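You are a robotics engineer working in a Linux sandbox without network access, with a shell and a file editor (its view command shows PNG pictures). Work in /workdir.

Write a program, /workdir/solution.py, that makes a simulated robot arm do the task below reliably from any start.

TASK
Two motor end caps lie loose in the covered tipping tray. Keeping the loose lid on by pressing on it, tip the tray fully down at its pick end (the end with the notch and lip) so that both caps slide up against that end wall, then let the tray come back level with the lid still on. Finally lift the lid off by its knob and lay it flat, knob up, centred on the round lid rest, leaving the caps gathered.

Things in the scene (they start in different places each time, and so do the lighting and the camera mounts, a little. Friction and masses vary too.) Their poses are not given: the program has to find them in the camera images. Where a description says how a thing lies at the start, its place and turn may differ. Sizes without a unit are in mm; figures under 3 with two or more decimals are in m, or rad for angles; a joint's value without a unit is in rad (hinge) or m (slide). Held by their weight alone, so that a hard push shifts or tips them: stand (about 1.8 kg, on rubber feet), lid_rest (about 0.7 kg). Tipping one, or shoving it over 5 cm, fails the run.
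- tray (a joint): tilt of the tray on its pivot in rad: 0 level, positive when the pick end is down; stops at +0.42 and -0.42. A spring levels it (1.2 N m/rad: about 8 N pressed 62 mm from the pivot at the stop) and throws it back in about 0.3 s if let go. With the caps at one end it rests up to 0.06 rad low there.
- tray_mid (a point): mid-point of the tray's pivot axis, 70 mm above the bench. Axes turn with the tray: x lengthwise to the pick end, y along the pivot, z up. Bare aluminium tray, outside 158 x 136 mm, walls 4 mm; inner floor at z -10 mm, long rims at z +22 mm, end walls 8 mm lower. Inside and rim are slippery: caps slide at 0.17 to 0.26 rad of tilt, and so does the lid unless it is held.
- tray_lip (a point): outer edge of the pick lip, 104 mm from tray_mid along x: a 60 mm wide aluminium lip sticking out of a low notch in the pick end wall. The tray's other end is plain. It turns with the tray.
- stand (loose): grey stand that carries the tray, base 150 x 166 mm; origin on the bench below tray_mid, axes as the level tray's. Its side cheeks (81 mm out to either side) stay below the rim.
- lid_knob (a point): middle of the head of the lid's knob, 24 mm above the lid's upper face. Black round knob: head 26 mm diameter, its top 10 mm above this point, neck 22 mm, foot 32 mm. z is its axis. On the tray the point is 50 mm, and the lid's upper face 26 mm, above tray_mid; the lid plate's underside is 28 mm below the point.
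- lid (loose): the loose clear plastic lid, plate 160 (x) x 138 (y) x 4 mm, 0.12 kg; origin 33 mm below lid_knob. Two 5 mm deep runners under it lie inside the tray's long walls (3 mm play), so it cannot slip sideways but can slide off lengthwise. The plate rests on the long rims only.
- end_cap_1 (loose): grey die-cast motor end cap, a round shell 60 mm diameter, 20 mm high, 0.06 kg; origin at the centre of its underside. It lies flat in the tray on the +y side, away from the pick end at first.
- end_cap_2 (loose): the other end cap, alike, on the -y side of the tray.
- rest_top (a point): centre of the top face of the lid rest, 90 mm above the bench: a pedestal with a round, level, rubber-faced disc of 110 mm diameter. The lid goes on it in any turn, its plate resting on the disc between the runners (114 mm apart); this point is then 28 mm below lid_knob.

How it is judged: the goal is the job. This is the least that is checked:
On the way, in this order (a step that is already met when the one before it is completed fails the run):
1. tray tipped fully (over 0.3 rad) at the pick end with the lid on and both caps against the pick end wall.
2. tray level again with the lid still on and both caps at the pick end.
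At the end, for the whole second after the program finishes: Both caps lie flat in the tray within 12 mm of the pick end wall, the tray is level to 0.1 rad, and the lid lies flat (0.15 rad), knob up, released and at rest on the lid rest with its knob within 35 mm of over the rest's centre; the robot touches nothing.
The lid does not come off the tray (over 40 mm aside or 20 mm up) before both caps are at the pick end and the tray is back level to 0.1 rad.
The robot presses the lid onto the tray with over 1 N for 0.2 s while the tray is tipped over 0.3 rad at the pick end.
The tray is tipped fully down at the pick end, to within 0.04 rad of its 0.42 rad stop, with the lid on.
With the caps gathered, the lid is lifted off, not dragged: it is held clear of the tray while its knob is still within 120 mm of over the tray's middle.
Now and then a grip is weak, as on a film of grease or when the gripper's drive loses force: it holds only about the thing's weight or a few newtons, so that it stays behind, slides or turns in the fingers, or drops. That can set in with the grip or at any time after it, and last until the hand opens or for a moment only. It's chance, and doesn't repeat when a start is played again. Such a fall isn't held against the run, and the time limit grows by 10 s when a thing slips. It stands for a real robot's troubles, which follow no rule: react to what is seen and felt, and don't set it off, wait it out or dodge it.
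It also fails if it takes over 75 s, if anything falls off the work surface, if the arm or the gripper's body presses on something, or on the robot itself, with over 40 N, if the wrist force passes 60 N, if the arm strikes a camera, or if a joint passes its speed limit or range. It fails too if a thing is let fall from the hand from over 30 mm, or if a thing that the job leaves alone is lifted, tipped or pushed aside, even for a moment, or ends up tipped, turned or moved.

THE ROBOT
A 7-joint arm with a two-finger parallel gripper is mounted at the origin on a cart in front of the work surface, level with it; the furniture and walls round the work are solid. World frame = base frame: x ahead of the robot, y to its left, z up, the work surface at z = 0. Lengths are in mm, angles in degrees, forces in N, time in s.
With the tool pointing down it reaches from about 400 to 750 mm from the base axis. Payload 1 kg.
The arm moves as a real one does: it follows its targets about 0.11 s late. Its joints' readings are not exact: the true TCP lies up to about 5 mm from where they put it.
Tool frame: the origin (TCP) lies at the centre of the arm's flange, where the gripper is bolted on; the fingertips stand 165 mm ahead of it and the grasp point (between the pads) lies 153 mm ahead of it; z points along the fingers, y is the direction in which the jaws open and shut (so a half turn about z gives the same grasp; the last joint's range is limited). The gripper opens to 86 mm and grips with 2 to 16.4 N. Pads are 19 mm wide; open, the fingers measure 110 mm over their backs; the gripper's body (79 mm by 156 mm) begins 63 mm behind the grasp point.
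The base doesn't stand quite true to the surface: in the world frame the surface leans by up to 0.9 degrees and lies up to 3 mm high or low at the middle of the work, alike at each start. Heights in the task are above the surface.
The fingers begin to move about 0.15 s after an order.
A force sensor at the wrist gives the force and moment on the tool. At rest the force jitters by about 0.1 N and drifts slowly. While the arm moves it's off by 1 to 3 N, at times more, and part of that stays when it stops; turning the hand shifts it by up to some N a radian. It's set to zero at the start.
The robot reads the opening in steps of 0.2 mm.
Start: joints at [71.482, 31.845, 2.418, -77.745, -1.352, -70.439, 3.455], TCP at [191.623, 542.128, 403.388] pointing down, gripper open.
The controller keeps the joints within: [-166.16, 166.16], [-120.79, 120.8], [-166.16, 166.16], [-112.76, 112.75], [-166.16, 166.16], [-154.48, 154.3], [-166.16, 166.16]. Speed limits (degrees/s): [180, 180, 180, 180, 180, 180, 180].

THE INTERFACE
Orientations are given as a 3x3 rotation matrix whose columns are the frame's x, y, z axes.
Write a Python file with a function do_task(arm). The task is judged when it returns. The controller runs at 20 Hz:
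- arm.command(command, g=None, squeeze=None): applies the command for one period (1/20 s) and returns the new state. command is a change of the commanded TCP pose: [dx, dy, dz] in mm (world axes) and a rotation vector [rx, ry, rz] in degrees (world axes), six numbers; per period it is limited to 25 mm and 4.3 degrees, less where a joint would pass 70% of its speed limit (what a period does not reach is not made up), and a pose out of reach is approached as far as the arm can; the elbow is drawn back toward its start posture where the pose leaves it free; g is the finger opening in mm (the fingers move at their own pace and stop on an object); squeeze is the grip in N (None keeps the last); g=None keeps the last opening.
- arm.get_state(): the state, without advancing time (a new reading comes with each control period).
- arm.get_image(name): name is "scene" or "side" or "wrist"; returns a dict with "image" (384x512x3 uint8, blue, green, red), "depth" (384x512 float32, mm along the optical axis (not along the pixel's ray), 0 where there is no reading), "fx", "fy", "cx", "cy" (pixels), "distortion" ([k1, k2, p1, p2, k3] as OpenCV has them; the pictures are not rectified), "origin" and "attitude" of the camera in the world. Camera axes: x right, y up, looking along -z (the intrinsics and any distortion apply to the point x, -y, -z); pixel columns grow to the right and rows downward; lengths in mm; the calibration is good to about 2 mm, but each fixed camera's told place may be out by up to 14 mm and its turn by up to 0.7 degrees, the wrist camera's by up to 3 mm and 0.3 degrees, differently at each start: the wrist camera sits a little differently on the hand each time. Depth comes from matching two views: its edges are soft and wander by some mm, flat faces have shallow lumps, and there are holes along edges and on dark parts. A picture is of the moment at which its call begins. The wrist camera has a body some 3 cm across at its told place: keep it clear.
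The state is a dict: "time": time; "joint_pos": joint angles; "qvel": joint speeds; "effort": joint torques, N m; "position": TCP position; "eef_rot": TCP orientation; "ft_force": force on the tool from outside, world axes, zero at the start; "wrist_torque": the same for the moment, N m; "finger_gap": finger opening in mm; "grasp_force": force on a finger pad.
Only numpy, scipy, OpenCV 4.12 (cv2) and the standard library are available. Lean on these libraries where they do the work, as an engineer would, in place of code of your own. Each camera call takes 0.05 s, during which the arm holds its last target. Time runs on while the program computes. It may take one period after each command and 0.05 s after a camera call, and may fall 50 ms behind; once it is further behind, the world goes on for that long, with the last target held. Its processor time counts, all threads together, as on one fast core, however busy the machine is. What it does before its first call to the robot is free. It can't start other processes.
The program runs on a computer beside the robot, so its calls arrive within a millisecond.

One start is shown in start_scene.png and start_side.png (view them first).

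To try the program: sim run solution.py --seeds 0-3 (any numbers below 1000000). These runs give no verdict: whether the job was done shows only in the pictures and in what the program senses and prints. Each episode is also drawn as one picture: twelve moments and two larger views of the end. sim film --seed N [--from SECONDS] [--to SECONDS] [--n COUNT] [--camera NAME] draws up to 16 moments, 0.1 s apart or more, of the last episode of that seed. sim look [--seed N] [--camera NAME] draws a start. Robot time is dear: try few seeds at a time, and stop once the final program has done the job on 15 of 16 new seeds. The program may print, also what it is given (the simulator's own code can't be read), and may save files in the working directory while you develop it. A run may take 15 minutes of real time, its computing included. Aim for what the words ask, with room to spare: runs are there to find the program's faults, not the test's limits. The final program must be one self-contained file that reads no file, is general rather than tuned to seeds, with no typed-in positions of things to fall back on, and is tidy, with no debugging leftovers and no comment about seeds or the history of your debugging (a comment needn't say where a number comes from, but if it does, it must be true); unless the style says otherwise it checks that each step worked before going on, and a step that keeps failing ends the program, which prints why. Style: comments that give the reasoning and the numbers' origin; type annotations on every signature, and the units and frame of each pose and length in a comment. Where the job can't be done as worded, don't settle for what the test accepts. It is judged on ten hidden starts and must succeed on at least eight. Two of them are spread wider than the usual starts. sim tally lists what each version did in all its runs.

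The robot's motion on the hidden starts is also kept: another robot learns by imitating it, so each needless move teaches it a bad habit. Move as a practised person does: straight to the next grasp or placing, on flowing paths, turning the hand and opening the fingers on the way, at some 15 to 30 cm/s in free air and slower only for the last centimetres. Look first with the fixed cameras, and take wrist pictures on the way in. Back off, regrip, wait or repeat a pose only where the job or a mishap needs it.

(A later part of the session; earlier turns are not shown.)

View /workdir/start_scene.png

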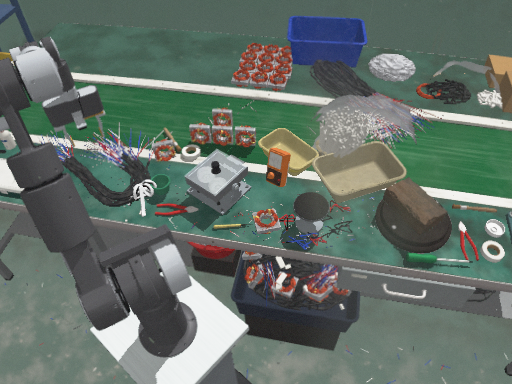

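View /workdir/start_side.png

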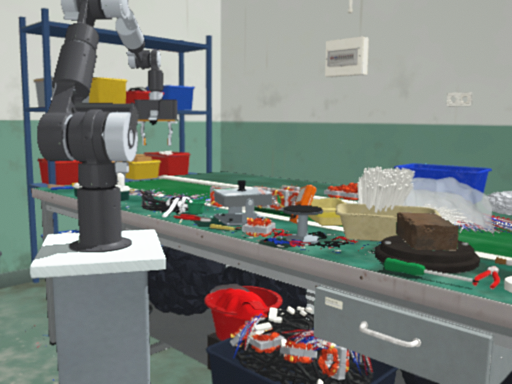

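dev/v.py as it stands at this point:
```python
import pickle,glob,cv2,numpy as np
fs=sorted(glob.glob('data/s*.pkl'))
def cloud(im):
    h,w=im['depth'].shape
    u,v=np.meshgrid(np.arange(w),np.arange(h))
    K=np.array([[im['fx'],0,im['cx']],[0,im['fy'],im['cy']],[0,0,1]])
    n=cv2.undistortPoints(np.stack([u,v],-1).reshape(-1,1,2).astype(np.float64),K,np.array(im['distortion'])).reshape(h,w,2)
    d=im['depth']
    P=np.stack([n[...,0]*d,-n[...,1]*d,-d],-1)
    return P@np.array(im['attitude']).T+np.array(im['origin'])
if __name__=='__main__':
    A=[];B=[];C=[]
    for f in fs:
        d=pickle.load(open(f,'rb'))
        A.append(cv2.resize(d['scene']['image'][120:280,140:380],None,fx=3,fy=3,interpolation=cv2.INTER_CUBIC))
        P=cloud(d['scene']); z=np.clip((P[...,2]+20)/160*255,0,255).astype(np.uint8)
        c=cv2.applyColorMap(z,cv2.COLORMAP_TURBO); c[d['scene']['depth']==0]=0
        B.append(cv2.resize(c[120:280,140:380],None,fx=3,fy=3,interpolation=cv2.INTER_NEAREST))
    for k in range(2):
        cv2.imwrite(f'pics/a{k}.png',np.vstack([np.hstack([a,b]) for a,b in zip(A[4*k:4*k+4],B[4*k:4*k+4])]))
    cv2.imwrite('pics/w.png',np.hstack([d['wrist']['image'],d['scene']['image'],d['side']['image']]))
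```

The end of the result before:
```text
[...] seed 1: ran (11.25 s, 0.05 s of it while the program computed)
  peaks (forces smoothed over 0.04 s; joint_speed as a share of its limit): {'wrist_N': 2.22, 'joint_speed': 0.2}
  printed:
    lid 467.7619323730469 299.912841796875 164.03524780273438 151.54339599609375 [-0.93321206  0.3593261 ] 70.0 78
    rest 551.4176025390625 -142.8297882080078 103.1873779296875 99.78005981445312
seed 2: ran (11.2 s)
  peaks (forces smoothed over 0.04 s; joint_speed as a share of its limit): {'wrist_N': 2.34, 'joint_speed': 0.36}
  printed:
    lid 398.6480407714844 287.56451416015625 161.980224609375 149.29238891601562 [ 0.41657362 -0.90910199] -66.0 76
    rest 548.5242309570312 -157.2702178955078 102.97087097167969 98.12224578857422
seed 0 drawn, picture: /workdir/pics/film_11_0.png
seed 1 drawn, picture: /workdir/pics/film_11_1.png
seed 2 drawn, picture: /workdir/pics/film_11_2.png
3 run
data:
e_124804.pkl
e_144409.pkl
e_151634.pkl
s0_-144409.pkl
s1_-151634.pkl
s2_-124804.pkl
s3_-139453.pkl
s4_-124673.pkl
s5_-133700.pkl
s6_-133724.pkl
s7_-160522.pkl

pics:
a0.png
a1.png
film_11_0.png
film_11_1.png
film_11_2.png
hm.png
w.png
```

```bash
cd /workdir; cat > dev/v2.py <<'E'
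import sys; sys.path.insert(0,'dev')
from v import *
from scipy.spatial.transform import Rotation as Rot
np.set_printoptions(precision=2,suppress=True,linewidth=200)
for k,f in enumerate(sorted(glob.glob('data/e_*'))):
    log,ims=pickle.load(open(f,'rb'))
    W=[(i,s) for n,i,s in ims if n=='wrist']
    rows=[]
    for idx in ([1,4,5,6],[7,8,9,10]):
        rows.append(np.hstack([W[i][0]['image'] for i in idx]))
        zz=[]
        for i in idx:
            P=cloud(W[i][0]);c=cv2.applyColorMap(np.clip((P[...,2]+20)/160*255,0,255).astype(np.uint8),cv2.COLORMAP_TURBO);c[W[i][0]['depth']==0]=0;zz.append(c)
        rows.append(np.hstack(zz))
    cv2.imwrite(f'pics/e{k}.png',np.vstack(rows))
    if k==0:
        for p,R,s in log[::4]: print(round(s['time'],2),p,s['position']-p,np.degrees(Rot.from_matrix(s['eef_rot']@R.T).as_rotvec()),s['ft_force'],s['wrist_torque'],s['finger_gap'])
        for i,s in W: print(s['time'],s['eef_rot'].T@(i['origin']-s['position']),np.degrees(Rot.from_matrix(s['eef_rot'].T@i['attitude']).as_rotvec()))
        print(s['eef_rot'].T@i['attitude'])
E
python3 dev/v2.py
```

View /workdir/pics/e0.png

View /workdir/pics/e2.png

```text
0.0 [190.93 543.41 396.57] [0. 0. 0.] [0. 0. 0.] [0. 0. 0.] [ 0.   -0.01  0.  ] 85.462
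0.3 [197.06 537.22 395.41] [-5.52  6.24  2.33] [ 0.21 -0.11  2.02] [-0.08  1.12  0.32] [0.04 0.   0.01] 81.656
0.5 [213.7  520.4  392.25] [-9.15  9.89  7.52] [ 0.52 -0.41  3.87] [-0.03  1.16  1.21] [0. 0. 0.] 47.921
0.7 [238.23 495.63 387.59] [-12.76  13.45   8.76] [ 0.47 -0.49  5.43] [ 0.05  0.14 -0.66] [0.01 0.01 0.  ] 40.135999999999996
0.9 [268.01 465.54 381.94] [-14.88  15.86   9.46] [ 0.35 -0.59  6.44] [-0.08  0.88  0.76] [ 0.01 -0.01  0.01] 39.963
1.1 [300.41 432.8  375.78] [-15.73  16.97   9.86] [ 0.2  -0.66  6.91] [-1.1   0.32  0.27] [ 0.   -0.01  0.  ] 39.963
1.35 [332.82 400.06 369.63] [-17.    17.65  12.27] [ 0.4  -0.74  6.88] [-1.14  1.02  0.72] [ 0.05  0.05 -0.  ] 39.963
1.6 [362.6  369.97 363.98] [-11.59  11.57  13.64] [ 0.23 -0.97  5.24] [-0.9   1.18 -0.27] [-0.02  0.02  0.01] 39.963
1.8 [387.13 345.2  359.32] [-10.58  10.97  13.56] [ 0.1  -1.    4.94] [-0.69  0.88  1.54] [-0.04 -0.04  0.01] 39.963
2.05 [403.77 328.39 356.16] [-8.27  7.31 10.31] [-0.11 -0.64  3.24] [-0.85  0.76  0.3 ] [ 0.01  0.02 -0.  ] 39.963
2.3 [409.9  322.19 355.  ] [-1.46 -0.87  7.65] [-0.38 -0.55  0.49] [-0.24  0.89  0.46] [-0.01  0.01  0.  ] 39.963
2.5 [409.9  322.19 355.  ] [ 1.46 -2.11  6.5 ] [-0.42 -0.6  -0.28] [-0.44  0.82  0.35] [-0.02 -0.   -0.  ] 39.963
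2.7 [409.9  322.19 355.  ] [ 1.92 -0.22  5.18] [-0.49 -0.57 -0.08] [-0.49  0.52  0.5 ] [-0.   -0.01  0.  ] 39.963
2.9 [409.9  322.19 355.  ] [ 1.17 -0.95  6.37] [-0.42 -0.6  -0.07] [-0.78  0.72  0.34] [ 0. -0.  0.] 39.963
3.1 [409.9  322.19 355.  ] [ 0.86 -1.21  6.78] [-0.4  -0.6  -0.06] [-0.82  0.72  0.52] [ 0.   -0.    0.01] 39.963
3.3 [409.9  322.19 355.  ] [ 0.75 -1.3   6.84] [-0.4  -0.6  -0.05] [-0.79  0.6   0.52] [ 0. -0.  0.] 39.963
3.55 [409.9  322.19 348.76] [ 0.8  -1.22 11.37] [-0.34 -0.67 -0.04] [-0.19  1.12  0.21] [ 0.01 -0.    0.01] 35.984
3.75 [409.9  322.19 333.88] [ 0.6  -1.59 18.65] [-0.07 -0.94 -0.04] [0.47 0.81 0.82] [-0.   -0.    0.01] 4.152
3.95 [409.9  322.19 316.12] [ 0.55 -1.32 16.63] [-0.29 -0.68 -0.04] [-1.12  0.33 -0.47] [-0.   -0.01 -0.  ] 0.519
4.15 [409.9  322.19 301.24] [ 0.68 -1.28 13.52] [-0.4  -0.59 -0.04] [-0.22  0.35  0.74] [-0.01 -0.01 -0.  ] 0.519
4.35 [409.9  322.19 295.  ] [ 0.68 -1.31  8.51] [-0.43 -0.56 -0.04] [-0.69  0.66  0.43] [-0. -0. -0.] 0.519
4.55 [409.9  322.19 295.  ] [ 0.89 -1.17  6.42] [-0.43 -0.59 -0.04] [-0.32  0.54  0.46] [ 0.   -0.01 -0.  ] 0.519
4.75 [409.9  322.19 295.  ] [ 0.81 -1.19  5.15] [-0.53 -0.48 -0.04] [-0.52  0.61  0.63] [-0.   -0.01  0.  ] 0.519
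5.1 [411.52 321.57 295.84] [-0.86 -0.67  4.94] [-0.49 -0.51 -0.03] [-0.59  0.66  0.69] [-0.01 -0.    0.  ] 0.519
5.3 [422.4  317.38 301.48] [-7.3  -0.29  1.31] [-0.64 -0.28 -0.16] [-1.27  0.03  0.47] [-0.02  0.03 -0.  ] 20.241000000000003
5.5 [438.83 311.05 310.  ] [-7.94  1.3   2.33] [-0.43 -0.56 -0.12] [-0.72  0.08  0.41] [ 0.   -0.   -0.01] 48.440000000000005
5.7 [455.26 304.72 318.52] [-7.01  1.05  5.06] [-0.25 -0.79 -0.12] [-0.85  0.15  0.23] [-0.01 -0.01 -0.01] 49.997
5.9 [466.14 300.54 324.16] [-3.68 -0.12  6.5 ] [-0.27 -0.78 -0.12] [-0.91  0.82  0.4 ] [-0.01 -0.01  0.01] 49.997
6.1 [467.76 299.91 325.  ] [ 0.57 -1.55  7.16] [-0.37 -0.65 -0.09] [-0.34  0.47  0.76] [-0.02 -0.02  0.  ] 49.997
6.3 [467.76 299.91 325.  ] [ 0.65 -0.78  6.77] [-0.39 -0.59  0.15] [-0.88  0.57  0.45] [ 0.  0. -0.] 49.997
6.5 [467.76 299.91 325.  ] [ 1.19 -0.62  6.49] [-0.41 -0.59  0.04] [-0.71  0.47  0.48] [-0.01 -0.    0.  ] 49.997
6.75 [469.28 291.87 325.55] [0.31 5.63 4.98] [-0.46 -0.47 -0.15] [-0.39  0.91  0.78] [ 0.03  0.   -0.  ] 49.997
6.95 [473.5  269.54 327.06] [-1.25 11.31  5.01] [-0.45 -0.51 -0.21] [-1.24  1.12  1.12] [ 0.02 -0.01  0.01] 49.997
7.15 [479.9  235.65 329.35] [-2.64 17.07  5.44] [-0.37 -0.56 -0.18] [-0.73  1.96  0.64] [ 0.01 -0.   -0.  ] 49.997
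7.35 [487.98 192.92 332.25] [-3.58 22.6   5.18] [-0.33 -0.56 -0.01] [-1.54  0.01  0.89] [ 0.01 -0.01 -0.  ] 49.997
7.55 [497.21 144.07 335.56] [-3.76 25.28  5.24] [-0.39 -0.62  0.02] [-0.95 -0.35  0.59] [-0.   -0.   -0.01] 49.997
7.75 [507.08  91.82 339.1 ] [-3.63 26.59  5.31] [-0.41 -0.72  0.  ] [-0.87 -0.68  1.74] [ 0.01 -0.01  0.  ] 49.997
7.95 [517.08  38.89 342.69] [-5.21 25.91  3.64] [-0.47 -0.5  -0.06] [0.87 0.62 1.42] [-0.01 -0.02 -0.  ] 49.997
8.2 [526.7  -12.   346.14] [-6.13 18.58  6.76] [-0.47 -0.68 -0.37] [-1.09  1.68 -0.16] [ 0.02  0.05 -0.  ] 49.997
8.4 [535.41 -58.13 349.26] [-6.82 18.41  8.23] [-0.49 -0.85 -0.64] [-0.11 -0.22  0.94] [-0.06  0.02  0.01] 49.997
8.65 [542.72 -96.78 351.88] [-4.77 18.22  7.62] [-0.24 -0.84 -0.23] [-0.47  1.38  0.34] [ 0.05 -0.03  0.  ] 49.997
8.9 [ 548.09 -125.23  353.81] [-3.9   8.67  7.68] [-0.37 -0.66 -0.37] [-1.67  0.08  0.22] [-0.01  0.05 -0.01] 49.997
9.1 [ 551.03 -140.76  354.86] [-1.39  4.03  6.78] [-0.41 -0.65 -0.25] [-0.54 -0.91  0.49] [-0.07 -0.   -0.01] 49.997
9.3 [ 551.42 -142.83  355.  ] [ 0.42 -1.03  6.62] [-0.32 -0.62 -0.08] [-0.35  0.73  0.61] [-0.02 -0.01  0.  ] 49.997
9.5 [ 551.42 -142.83  355.  ] [ 0.9  -0.62  6.49] [-0.3  -0.61  0.08] [-0.41  0.63  0.44] [ 0.01 -0.01 -0.  ] 49.997
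9.7 [ 551.42 -142.83  355.  ] [ 1.11 -1.06  6.4 ] [-0.32 -0.61  0.09] [-0.29  0.7   0.85] [-0.   -0.01  0.01] 49.997
9.9 [ 551.42 -142.83  355.  ] [ 1.35 -1.35  6.29] [-0.32 -0.61  0.01] [-0.68  0.56  0.73] [-0.   -0.01  0.  ] 49.997
1.15 [ 78.35 -35.38  19.45] [120.56 113.87  18.28]
1.5 [ 75.34 -32.55  19.23] [120.4  114.07  18.27]
1.85 [ 75.64 -27.94  19.23] [119.76 114.91  18.41]
2.2 [ 79.37 -22.8   19.71] [118.56 116.34  18.63]
3.35 [ 82.81 -19.58  20.8 ] [117.48 117.47  18.79]
4.9 [ 82.8  -19.55  20.51] [117.5  117.48  18.81]
6.55 [ 82.7  -19.52  20.72] [117.5  117.45  18.8 ]
8.1 [ 76.5  -31.69  22.98] [117.35 117.38  18.92]
8.45 [ 77.81 -28.44  21.35] [117.29 117.59  18.73]
8.8 [ 79.24 -26.64  21.18] [117.4  117.54  18.8 ]
9.95 [ 82.72 -19.58  20.77] [117.49 117.46  18.8 ]
[[ 0.    0.95  0.31]
 [ 1.   -0.    0.  ]
 [ 0.    0.31 -0.95]]
```

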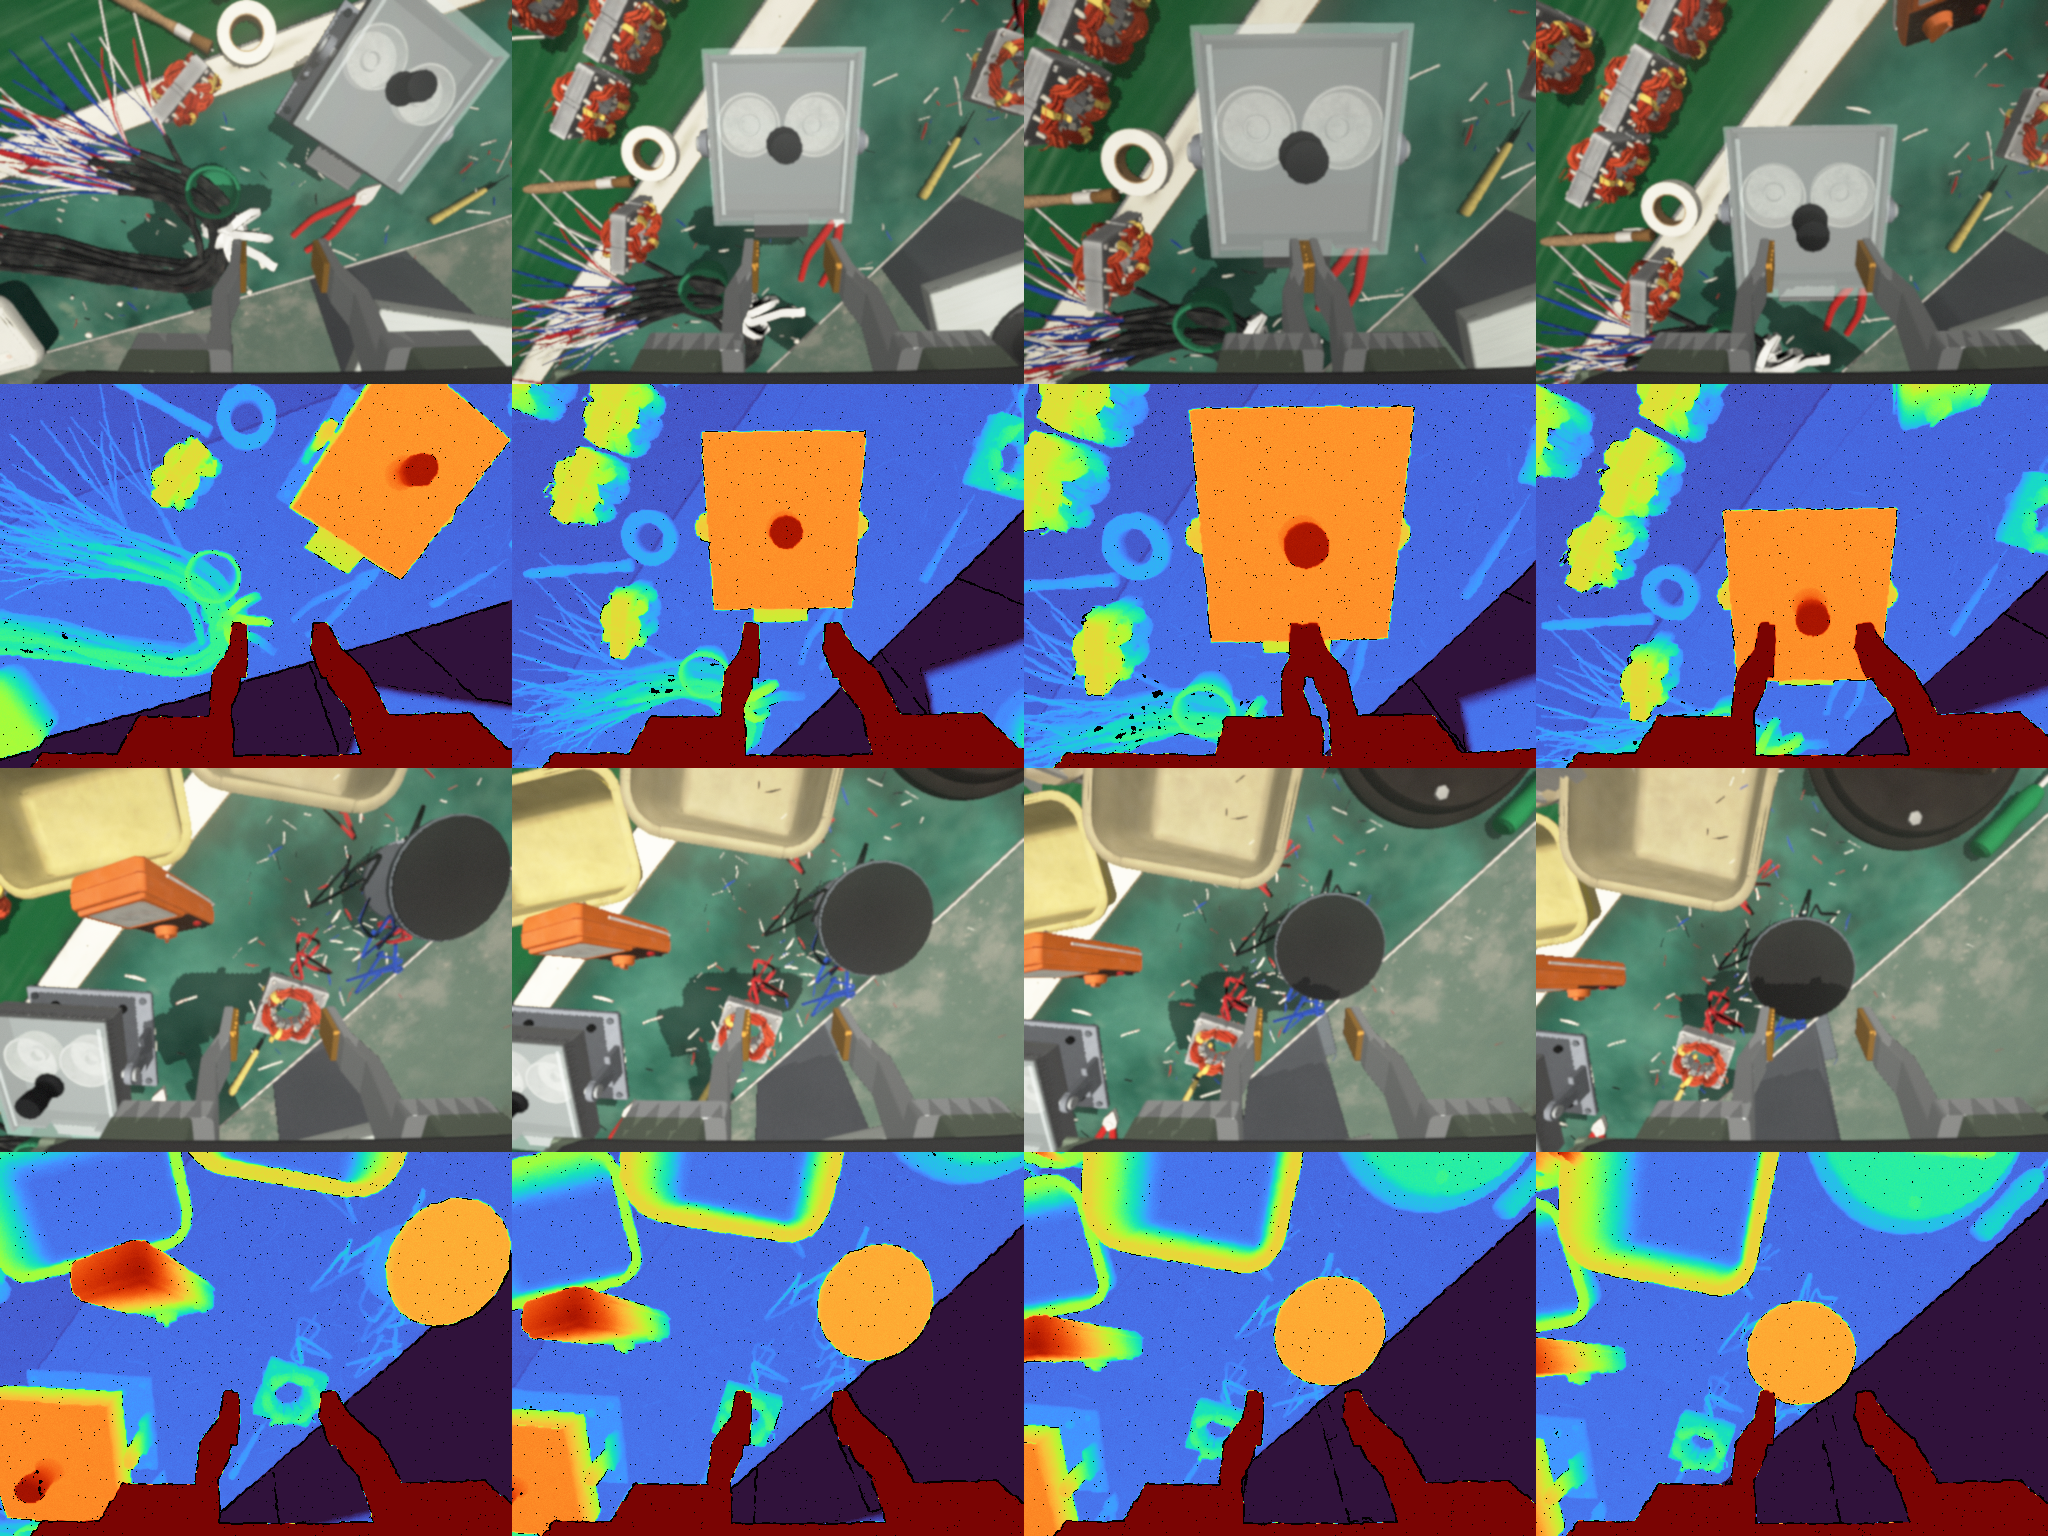

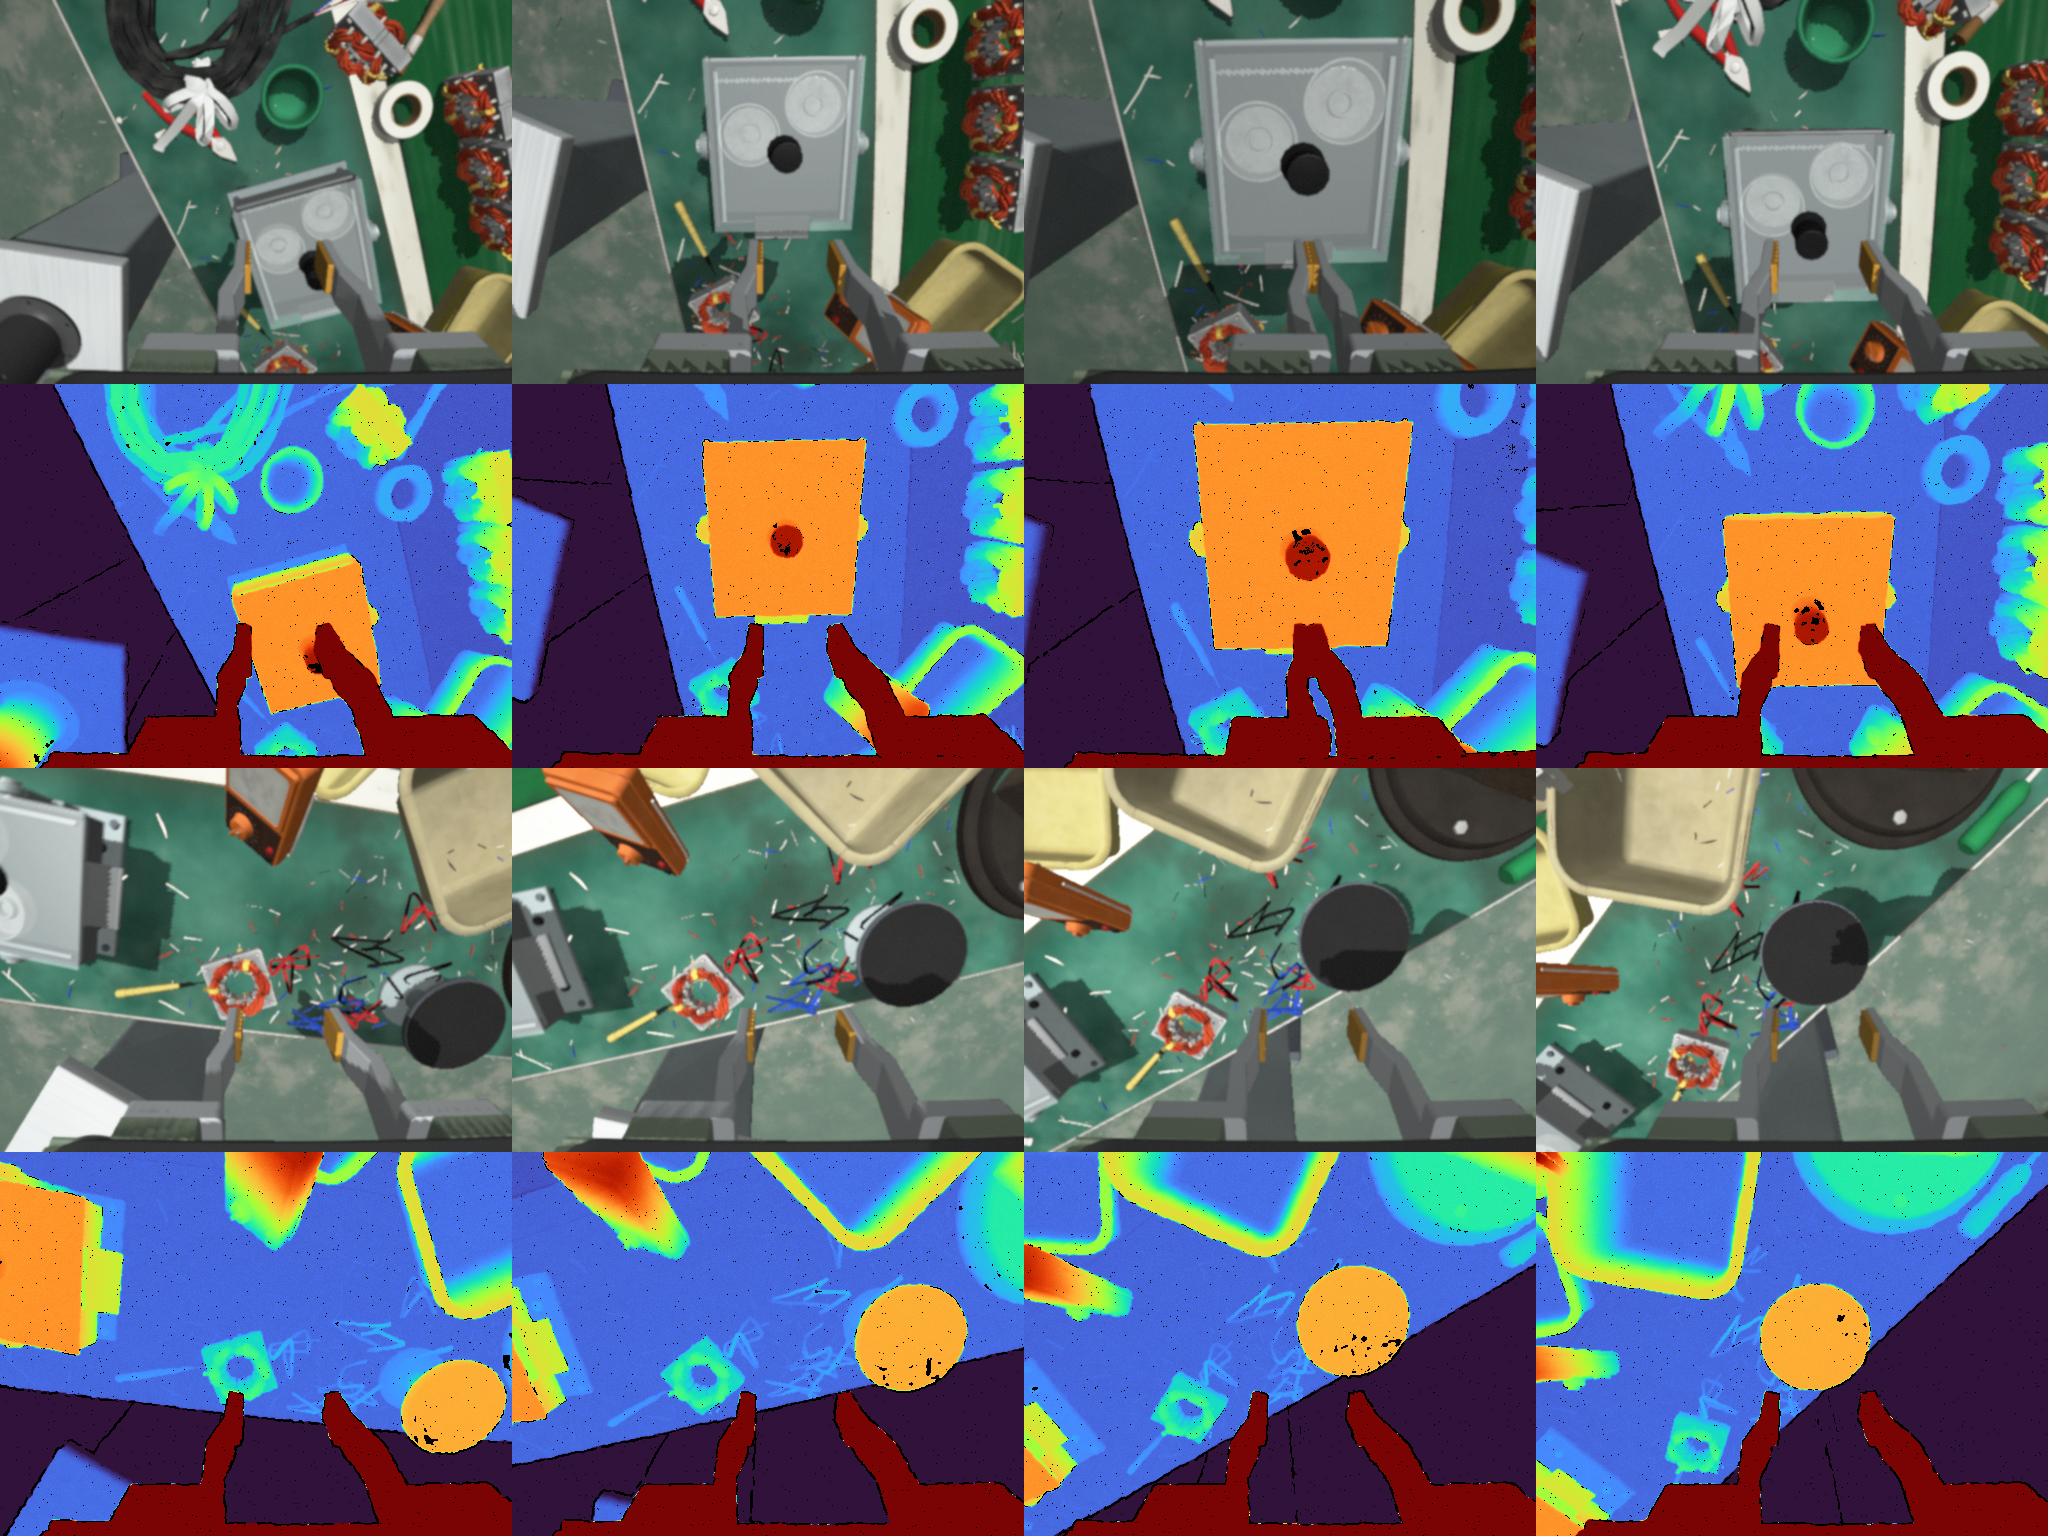

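```bash
cd /workdir; cat > dev/per.py <<'E'
from __future__ import annotations
from dataclasses import dataclass
import cv2, numpy as np
from scipy.optimize import least_squares
from scipy.spatial.transform import Rotation
Array=np.ndarray
UP=np.array([0,0,1.])
LID_HALF=np.array([80.,69.])
def unit(v): return v/np.linalg.norm(v)
@dataclass(frozen=True)
class Frame:
    origin: Array
    axes: Array
    @staticmethod
    def from_zx(origin,z,x):
        z=unit(z); y=unit(np.cross(z,x)); return Frame(np.asarray(origin,float),np.column_stack([np.cross(y,z),y,z]))
    def local(self,p): return (p-self.origin)@self.axes
    def world(self,p): return np.asarray(p)@self.axes.T+self.origin
    def shifted(self,x=0,y=0,z=0): return Frame(self.world([x,y,z]),self.axes)
class View:
    _rays={}
    def __init__(self,name,picture):
        self.matrix=np.array([[picture['fx'],0,picture['cx']],[0,picture['fy'],picture['cy']],[0,0,1.]])
        self.distortion=np.array(picture['distortion'],float)
        self.camera=Frame(np.array(picture['origin'],float),np.array(picture['attitude'])*[1,-1,-1])
        self.grey=cv2.cvtColor(picture['image'],cv2.COLOR_BGR2GRAY)
        self.depth=picture['depth']
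        if name not in View._rays:
            h,w=self.depth.shape
            px=np.dstack(np.meshgrid(np.arange(w),np.arange(h))).astype(np.float32)
            View._rays[name]=np.dstack([cv2.undistortPoints(px.reshape(-1,1,2),self.matrix,self.distortion).reshape(h,w,2),np.ones((h,w),np.float32)])
        self.rays=View._rays[name]
        self.valid=self.depth>0
        self.own=self.rays*self.depth[...,None]
    def points(self,frame):
        return cv2.transform(self.own,np.column_stack([frame.axes.T@self.camera.axes,frame.local(self.camera.origin)]))
    def plan(self,layer,frame,half,step):
        n=int(round(half/step))
        corner=self.camera.local(frame.world([-n*step,-n*step,0]))
        H=np.column_stack([self.camera.axes.T@frame.axes[:,:2]*step,corner])
        mx,my=cv2.initUndistortRectifyMap(self.matrix,self.distortion,np.linalg.inv(H),np.eye(3),(2*n+1,2*n+1),cv2.CV_32FC1)
        return cv2.remap(layer.astype(np.float32),mx,my,cv2.INTER_LINEAR)
WORLD=Frame(np.zeros(3),np.eye(3))
def fit_plane(points,guess,bands):
    f=guess
    for b in bands:
        q=points[abs(f.local(points)[:,2])<b]
        if len(q)<30: return None
        c=q.mean(0); n=np.linalg.eigh(np.cov(q.T))[1][:,0]; n=n*np.sign(n@f.axes[:,2])
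        f=Frame.from_zx(f.origin-n*((f.origin-c)@n),n,f.axes[:,0])
    return f
def fit_lid(view,guess,band=15.):
    p=view.points(guess); r=np.hypot(p[...,0],p[...,1])
    ring=p[view.valid&(r>22)&(r<60)]; ring=ring[::1+len(ring)//1500].astype(float)
    if len(ring)<30: return None
    tol=2+0.002*np.linalg.norm(guess.origin-view.camera.origin)
    f=fit_plane(guess.world(ring),guess,(band,band/2,tol,tol))
    if f is None: return None
    p=view.points(f); near=view.valid&(np.hypot(p[...,0],p[...,1])<135)
    plate=(near&(abs(p[...,2])<tol)).astype(np.uint8)
    k=np.ones((3,3),np.uint8)
    plate=cv2.morphologyEx(cv2.morphologyEx(plate,cv2.MORPH_CLOSE,k),cv2.MORPH_OPEN,k)
    n,lab,st,_=cv2.connectedComponentsWithStats(plate)
    if n<2: return None
    plate=lab==1+st[1:,4].argmax()
    beyond=(view.valid&(p[...,2]<-tol)).astype(np.uint8)
    edge=plate&(cv2.erode(plate.astype(np.uint8),k)==0)&(cv2.dilate(beyond,np.ones((5,5),np.uint8))>0)&near
    e=p[edge][:,:2].astype(float)
    if len(e)<40: return None
    q=p[plate]; f2=fit_plane(f.world(q[::1+len(q)//2000].astype(float)),f,(tol,))
    def res(x):
        c,s=np.cos(x[2]),np.sin(x[2]); l=(e-x[:2])@np.array([[c,-s],[s,c]])
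        return np.r_[(abs(l)-LID_HALF-x[3]).max(1),0.05*x[:2],1.0*x[3]]
    (cx,cy),_,a=cv2.minAreaRect(e.astype(np.float32))
    b=min((least_squares(res,[0,0,np.radians(a)+t,0],loss='soft_l1',x_scale=[1,1,.01,1],max_nfev=15,ftol=1e-3) for t in(0,np.pi/2)),key=lambda s:s.cost)
    x=b.x; ax=f.axes@[np.cos(x[2]),np.sin(x[2]),0]
    if ax@guess.axes[:,0]<0: ax=-ax
    o=f.world([x[0],x[1],0]); n=f2.axes[:,2]
    return Frame.from_zx(o-n*((o-f2.origin)@n),n,ax),(len(e),np.median(abs(b.fun)),(abs(b.fun)<tol).mean(),x[3])
def search(view,bench):
    p=view.points(bench)
    ok=view.valid&(p[...,2]<200)&(p[...,2]>-30)
    d=np.where(ok,view.depth,np.float32(1e4))
    d=np.where(view.valid,d,cv2.erode(d,np.ones((5,5),np.uint8)))
    dist=np.median(view.depth[ok][::20])
    k=int(55*view.matrix[0,0]/(dist-50))|1
    bump=cv2.morphologyEx(d,cv2.MORPH_BLACKHAT,np.ones((k,k),np.uint8))
    m=cv2.morphologyEx(((bump>18)&(bump<70)&(view.grey<100)).astype(np.uint8),cv2.MORPH_OPEN,np.ones((3,3),np.uint8))
    n,lab,st,cen=cv2.connectedComponentsWithStats(m)
    out=[]
    for i in range(1,n):
        x,y,w,h,a=st[i]; 
        box=np.s_[max(0,y-k):y+h+k,max(0,x-k):x+w+k]
        mm=(lab[box]==i)&ok[box]
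        if mm.sum()<8: continue
        area=a*(np.median(view.depth[box][mm])/view.matrix[0,0])**2
        if not 200<area<1500: continue
        top=np.median(p[box][mm],0)
        q=p[box][ok[box]&(lab[box]==0)]; r=np.linalg.norm(q-top,axis=1); q=q[(r>35)&(r<65)]; q=q[::1+len(q)//400].astype(float)
        if len(q)<40: continue
        f=fit_plane(q,Frame(np.median(q,0),np.eye(3)),(60,15,8,4))
        if f is None: continue
        l=f.local(top); fr=(abs(f.local(q)[:,2])<4).mean()
        out.append((round(fr,2),round(area),l[2].round(1),bench.world(top).round(), Frame.from_zx(bench.world(f.world([l[0],l[1],0])),bench.axes@f.axes[:,2],np.array([1,0,0.]))))
    return sorted(out,key=lambda o:-o[0])
def fit_bench(view,c,rad):
    p=view.points(WORLD)[::2,::2][view.valid[::2,::2]]
    p=p[(np.hypot(*(p[:,:2]-c[:2]).T)<rad)&(abs(p[:,2])<40)];p=p[::1+len(p)//4000].astype(float)
    h,e=np.histogram(p[:,2],bins=20,range=(-40,40))
    return fit_plane(p,Frame(np.r_[c[:2],e[h.argmax()]+2],np.eye(3)),(10,6,4,3,2.5))
E
cat > dev/t1.py <<'E'
import sys,pickle,glob,time; sys.path.insert(0,'dev')
from per import *
np.set_printoptions(precision=1,suppress=True,linewidth=200)
def ang(f): return np.degrees([np.arctan2(f.axes[1,0],f.axes[0,0]),-f.axes[2,0],f.axes[2,1]])
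for f in sorted(glob.glob('data/s*')):
    v=View('scene',pickle.load(open(f,'rb'))['scene']);t=time.time();b=fit_bench(v,np.zeros(3),800);c=search(v,b);t1=time.time();l,i=fit_lid(v,c[0][-1])
    print([x[:4] for x in c[:3]],'\n   ',l.origin,ang(l),np.round(i,2),t1-t,time.time()-t1)
T=[]
for f in sorted(glob.glob('data/e_*')):
    log,ims=pickle.load(open(f,'rb'));print(f)
    v=View('scene',ims[0][1]);b=fit_bench(v,np.zeros(3),800);g,_=fit_lid(v,search(v,b)[0][-1]);g=Frame(g.origin-UP*b.local(g.origin)[2]*0+UP*(96-g.origin[2]),g.axes)
    for n,im,s in ims[1:10]:
        if n!='wrist':continue
        v=View('wrist',im);t=time.time();r=fit_lid(v,g);t=time.time()-t
        if r is None: print(None);continue
        l,i=r;p=v.points(l);ok=v.valid
        kn=p[ok&(p[...,2]>31)&(p[...,2]<37)&(np.hypot(p[...,0],p[...,1])<25)]
        lip=p[ok&(abs(p[...,1])<25)&(abs(p[...,0])>84)&(abs(p[...,0])<115)&(p[...,2]>-45)&(p[...,2]<-10)]
        bo=p[ok&(abs(p[...,1])>73)&(abs(p[...,1])<95)&(abs(p[...,0])<30)&(p[...,2]>-30)&(p[...,2]<-5)]
        be=fit_bench(v,l.origin,250)
        print(s['time'],l.origin,ang(l),np.round(i,2),round(t,3),'knob',kn.mean(0),'lip',len(lip),np.percentile(abs(lip[:,0]),98).round(1) if len(lip) else 0,np.median(lip,0),'boss',bo.mean(0),'bench',be.origin[2].round(1),ang(be)[1:],[x[:3] for x in search(v,be)[:2]])
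        if abs(s['time']-4.9)<.1:
            hand=Frame(s['position'],s['eef_rot']);q=v.points(hand);m=v.valid&(q[...,2]<175)&(q[...,2]>150)&(abs(q[...,1])<20)&(abs(q[...,0])<20)
            print('   tips',np.percentile(q[m],[2,50,98],axis=0).T.ravel(),q[m].mean(0))
            T.append(cv2.resize(np.clip((v.plan(v.grey,l.shifted(z=-16),100,.5)-100)*2.5,0,255),None,fx=1.5,fy=1.5))
cv2.imwrite('pics/t.png',np.hstack(T))
E
python3 dev/t1.py 2>&1 | grep -v -i warn
```

View /workdir/pics/t.png

```text
  print(s['time'],l.origin,ang(l),np.round(i,2),round(t,3),'knob',kn.mean(0),'lip',len(lip),np.percentile(abs(lip[:,0]),98).round(1) if len(lip) else 0,np.median(lip,0),'boss',bo.mean(0),'bench',be.origin[2].round(1),ang(be)[1:],[x[:3] for x in search(v,be)[:2]])
  ret = um.true_divide(
[(np.float64(0.88), 600, np.float64(27.9), array([472., 236., 137.])), (np.float64(0.78), 801, np.float64(0.7), array([ 590., 1540.,   21.])), (np.float64(0.69), 577, np.float64(-1.3), array([ 569., 1450.,   18.]))] 
    [472.2 233.7 108.6] [8.4 1.4 0.7] [199.    1.8   0.9  -6.3] 0.09891772270202637 0.040578365325927734
[(np.float64(0.89), 655, np.float64(28.3), array([394., 279., 127.])), (np.float64(0.74), 1038, np.float64(-0.3), array([ 563., 1494.,   13.])), (np.float64(0.71), 840, np.float64(-9.1), array([ 474., 1204.,    4.]))] 
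    [393.8 281.7  98.8] [-65.    1.1   1.2] [202.    1.6   0.9  -5.5] 0.12879085540771484 0.03537893295288086
[(np.float64(0.9), 611, np.float64(27.2), array([465., 293., 124.])), (np.float64(0.82), 786, np.float64(-0.8), array([ 579., 1528.,    3.])), (np.float64(0.79), 722, np.float64(3.6), array([ 555., 1432.,    8.]))] 
    [463.3 294.8  96.6] [-20.5   0.5   0.9] [193.    1.8   0.9  -4.7] 0.07686448097229004 0.03699302673339844
[(np.float64(0.92), 521, np.float64(27.6), array([388., 309., 121.])), (np.float64(0.82), 250, np.float64(-1.2), array([199., 981., -10.])), (np.float64(0.78), 301, np.float64(0.8), array([ 171., 1140.,  -13.]))] 
    [387.  306.5  93.2] [-40.6  -0.4  -0.3] [175.    1.9   0.9  -5.4] 0.12016177177429199 0.03409576416015625
[(np.float64(0.92), 589, np.float64(27.5), array([455., 238., 136.])), (np.float64(0.79), 563, np.float64(-0.4), array([ 598., 1671.,   10.])), (np.float64(0.64), 219, np.float64(37.7), array([ 727., -137.,   49.]))] 
    [454.3 239.6 108.3] [-43.2   1.6   0.9] [174.    1.6   0.9  -5. ] 0.09198856353759766 0.03672957420349121
[(np.float64(0.92), 679, np.float64(28.8), array([475., 284., 116.])), (np.float64(0.86), 204, np.float64(-11.9), array([243., 193., -18.])), (np.float64(0.85), 605, np.float64(-1.9), array([ 167., 1105.,  -17.]))] 
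    [476.7 285.4  86.8] [-75.8  -1.   -1. ] [188.    1.9   0.9  -5.4] 0.1654050350189209 0.03083515167236328
[(np.float64(0.87), 490, np.float64(28.8), array([455., 249., 127.])), (np.float64(0.82), 432, np.float64(-0.7), array([ 139., 1077.,    1.])), (np.float64(0.78), 613, np.float64(16.4), array([ 203., 1028.,   13.]))] 
    [457.  246.8  98.1] [30.3 -0.1  1.2] [182.    2.1   0.8  -6.1] 0.13579487800598145 0.03318524360656738
[(np.float64(0.91), 621, np.float64(26.8), array([463., 295., 118.])), (np.float64(0.83), 347, np.float64(-10.7), array([164., 332., -16.])), (np.float64(0.81), 817, np.float64(-2.2), array([ 191., 1015.,   -4.]))] 
    [463.8 295.4  90.6] [81.5  0.5  1.4] [201.    1.8   0.9  -5.1] 0.13320350646972656 0.03418278694152832
data/e_124804.pkl
1.15 [457.6 302.5  95.9] [-20.3   0.3  -0.2] [484.    0.4   1.   -1.6] 0.06 knob [-6.9  3.3 33.3] lip 884 105.3 [-94.9   1.1 -25.1] boss [ -4.6  66.9 -19.5] bench -1.8 [1.1 0.1] [(np.float64(1.0), 338, np.float64(30.5)), (np.float64(0.76), 1211, np.float64(29.8))]
1.5 [459.3 302.8  96.1] [-20.2   0.3  -0.1] [737.    0.5   1.   -1.5] 0.078 knob [-0.4  0.6 33.8] lip 919 106.5 [-94.7   0.  -24.9] boss [ -3.4  53.2 -18.5] bench -0.8 [ 0.7 -0. ] [(np.float64(0.99), 598, np.float64(33.7)), (np.float64(0.3), 315, np.float64(20.8))]
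1.85 [460.5 302.6  96.4] [-20.2   0.3  -0.1] [723.    0.4   1.   -1.7] 0.058 knob [ 0.1  0.7 33.7] lip 826 108.1 [-95.5  -0.5 -25. ] boss [ -1.3  31.  -18.1] bench -1.0 [ 0.9 -0.1] [(np.float64(1.0), 513, np.float64(33.7)), (np.float64(0.96), 316, np.float64(22.8))]
2.2 [461.4 302.7  96.6] [-20.1   0.4  -0. ] [699.    0.4   1.   -1.5] 0.062 knob [ 0.5  0.1 33.9] lip 621 110.2 [-97.5   0.1 -25.5] boss [ -0.8  13.4 -17.8] bench -0.8 [ 0.8 -0.1] [(np.float64(1.0), 498, np.float64(33.8)), (np.float64(0.97), 275, np.float64(20.1))]
3.35 [461.9 302.4  96.7] [-20.2   0.3  -0. ] [696.    0.4   1.   -1.4] 0.044 knob [ 0.3  0.2 33.9] lip 574 110.4 [-98.7   0.8 -25.6] boss [ -0.4   7.4 -17.8] bench -0.8 [ 0.8 -0.1] [(np.float64(1.0), 504, np.float64(33.9)), (np.float64(0.89), 1221, np.float64(37.9))]
4.9 [462.1 302.2  96.6] [-20.3   0.3   0. ] [893.    0.4   1.   -1.3] 0.049 knob [ 0.3  0.3 33.9] lip 256 111.5 [-99.8  15.4 -25.8] boss [ -0.4  20.6 -17.3] bench -1.1 [ 0.9 -0.1] [(np.float64(0.98), 509, np.float64(33.8)), (np.float64(0.95), 218, np.float64(22.4))]
   tips [-11.5   7.7   8.8 -11.1  -3.2   8.2 150.1 156.4 170.7] [  6.2  -3.1 157.3]
6.55 [462.2 302.2  97. ] [-20.1   0.3   0. ] [603.    0.5   1.   -1.6] 0.074 knob [ 1.   0.  33.8] lip 214 111.3 [-102.8    1.2  -26.7] boss [  1.   15.5 -18.2] bench -0.6 [ 0.8 -0.2] [(np.float64(0.91), 556, np.float64(33.6)), (np.float64(0.89), 690, np.float64(25.3))]
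data/e_144409.pkl
1.1 [476.6 247.4  94.8] [8.8 1.1 0. ] [413.    0.4   1.   -1.4] 0.043 knob [nan nan nan] lip 575 102.6 [-93.2   0.9 -25.5] boss [  1.   79.5 -20.3] bench -3.4 [1.3 0.2] [(np.float64(0.47), 412, np.float64(16.0)), (np.float64(0.46), 686, np.float64(3.1))]
1.45 [476.8 247.4  95.4] [8.7 1.1 0.2] [737.    0.5   1.   -1.4] 0.053 knob [-0.5  1.1 33.9] lip 714 104.1 [-93.3   0.1 -25.3] boss [  1.   62.1 -18.6] bench -1.8 [0.8 0.2] [(np.float64(1.0), 647, np.float64(33.7)), (np.float64(0.47), 675, np.float64(2.5))]
1.8 [477.1 247.1  96.1] [8.6 1.  0.2] [748.    0.4   1.   -1.4] 0.043 knob [-0.1  1.3 33.9] lip 642 104.7 [-94.6   0.4 -25.8] boss [  2.6  38.6 -18.2] bench -0.9 [0.6 0.2] [(np.float64(1.0), 582, np.float64(33.8)), (np.float64(0.92), 218, np.float64(-26.9))]
2.15 [477.1 247.3  96.5] [8.6 0.9 0.2] [713.    0.4   1.   -1.3] 0.042 knob [ 0.5 -0.  33.9] lip 530 106.9 [-95.9  -1.2 -26.1] boss [  3.1  14.1 -17.9] bench -0.8 [0.8 0.1] [(np.float64(1.0), 528, np.float64(34.0)), (np.float64(0.66), 661, np.float64(35.4))]
3.3 [477.2 247.2  96.6] [8.7 0.9 0.2] [719.    0.4   1.   -1.3] 0.043 knob [ 0.2  0.2 34. ] lip 499 107.3 [-96.4   0.7 -26. ] boss [  3.4   7.8 -17.9] bench -0.8 [0.8 0. ] [(np.float64(1.0), 523, np.float64(34.0)), (np.float64(0.8), 361, np.float64(21.8))]
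4.85 [477.6 246.8  96.7] [8.6 0.9 0.2] [917.    0.4   1.   -1.1] 0.05 knob [ 0.2  0.3 34. ] lip 315 109.7 [-98.2  10.9 -26.5] boss [  2.7  12.4 -17.3] bench -0.6 [0.7 0.1] [(np.float64(1.0), 526, np.float64(34.0)), (np.float64(0.82), 518, np.float64(22.6))]
   tips [-10.7   7.    8.   -8.3  -0.8  12.8 150.3 156.5 170.5] [  5.6  -0.3 157.3]
6.5 [478.  247.   96.7] [8.8 0.9 0.2] [631.    0.4   1.   -1.1] 0.053 knob [ 0.1 -0.3 33.9] lip 97 112.5 [-102.1    2.8  -27.5] boss [  2.9  11.  -18.1] bench -0.9 [1. 0.] [(np.float64(0.91), 539, np.float64(33.7)), (np.float64(0.9), 572, np.float64(25.1))]
data/e_151634.pkl
1.1 [402.  273.3  96.4] [-64.4  -0.2  -0.3] [239.    0.6   1.   -1.9] 0.046 knob [-10.   15.4  34.5] lip 8 89.2 [-87.  -14.5 -15.3] boss [ -7.7  -3.9 -19.5] bench -0.7 [ 0.6 -0.1] [(np.float64(0.96), 259, np.float64(22.9)), (np.float64(0.78), 1047, np.float64(33.0))]
1.45 [403.7 272.9  96.5] [-64.1  -0.1  -0.2] [482.    0.5   1.   -1.9] 0.044 knob [-5.4 -6.  33.7] lip 21 112.2 [ 97.8  -6.  -17.9] boss [ -6.1  78.2 -18.1] bench -0.6 [ 0.5 -0.1] [(np.float64(0.99), 236, np.float64(31.7)), (np.float64(0.96), 235, np.float64(0.4))]
1.8 [404.2 273.1  96.5] [-64.5  -0.2  -0.1] [547.    0.5   1.   -1.7] 0.042 knob [-0.6 -0.4 33.8] lip 95 110.9 [ 99.6   1.5 -25.8] boss [ -4.7 -15.9 -18.2] bench -0.5 [ 0.4 -0.1] [(np.float64(0.99), 569, np.float64(33.6)), (np.float64(0.81), 606, np.float64(32.7))]
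2.15 [405.1 272.7  96.6] [-64.3  -0.2  -0.1] [666.    0.4   1.   -1.4] 0.045 knob [-0.2  0.1 33.9] lip 282 107.9 [ 97.6   1.8 -26.6] boss [ -4.3 -18.7 -18.2] bench -0.6 [ 0.4 -0.1] [(np.float64(1.0), 531, np.float64(33.8)), (np.float64(0.98), 335, np.float64(42.7))]
3.3 [405.3 272.4  96.5] [-64.3  -0.1  -0.1] [707.    0.5   1.   -1.4] 0.04 knob [-1.  -0.  33.8] lip 338 106.7 [ 97.   -0.7 -26.1] boss [ -4.5 -12.9 -18.1] bench -0.6 [ 0.4 -0.2] [(np.float64(1.0), 524, np.float64(33.7)), (np.float64(0.91), 227, np.float64(-0.9))]
4.85 [405.  272.4  96.4] [-64.3  -0.2  -0.1] [870.    0.4   1.   -1.2] 0.047 knob [-0.  -0.2 33.9] lip 137 108.6 [ 99.  -14.4 -26.5] boss [ -4.  -21.3 -17.4] bench -0.9 [ 0.5 -0.2] [(np.float64(0.96), 533, np.float64(33.8)), (np.float64(0.94), 1265, np.float64(23.4))]
   tips [-11.8   6.4   7.3  -8.6  -0.7  12.1 150.3 157.1 171.8] [  4.7  -0.6 158. ]
 [-64.4  -0.1  -0.1] [595.    0.3   1.   -1.6] 0.059 knob [ 0.5 -0.2 33.8] lip 12 106.7 [ 93.5  -4.1 -16.8] boss [ -4.9 -14.1 -18. ] bench -0.8 [ 0.5 -0.1] [(np.float64(0.97), 252, np.float64(19.7)), (np.float64(0.9), 549, np.float64(33.5))]
```

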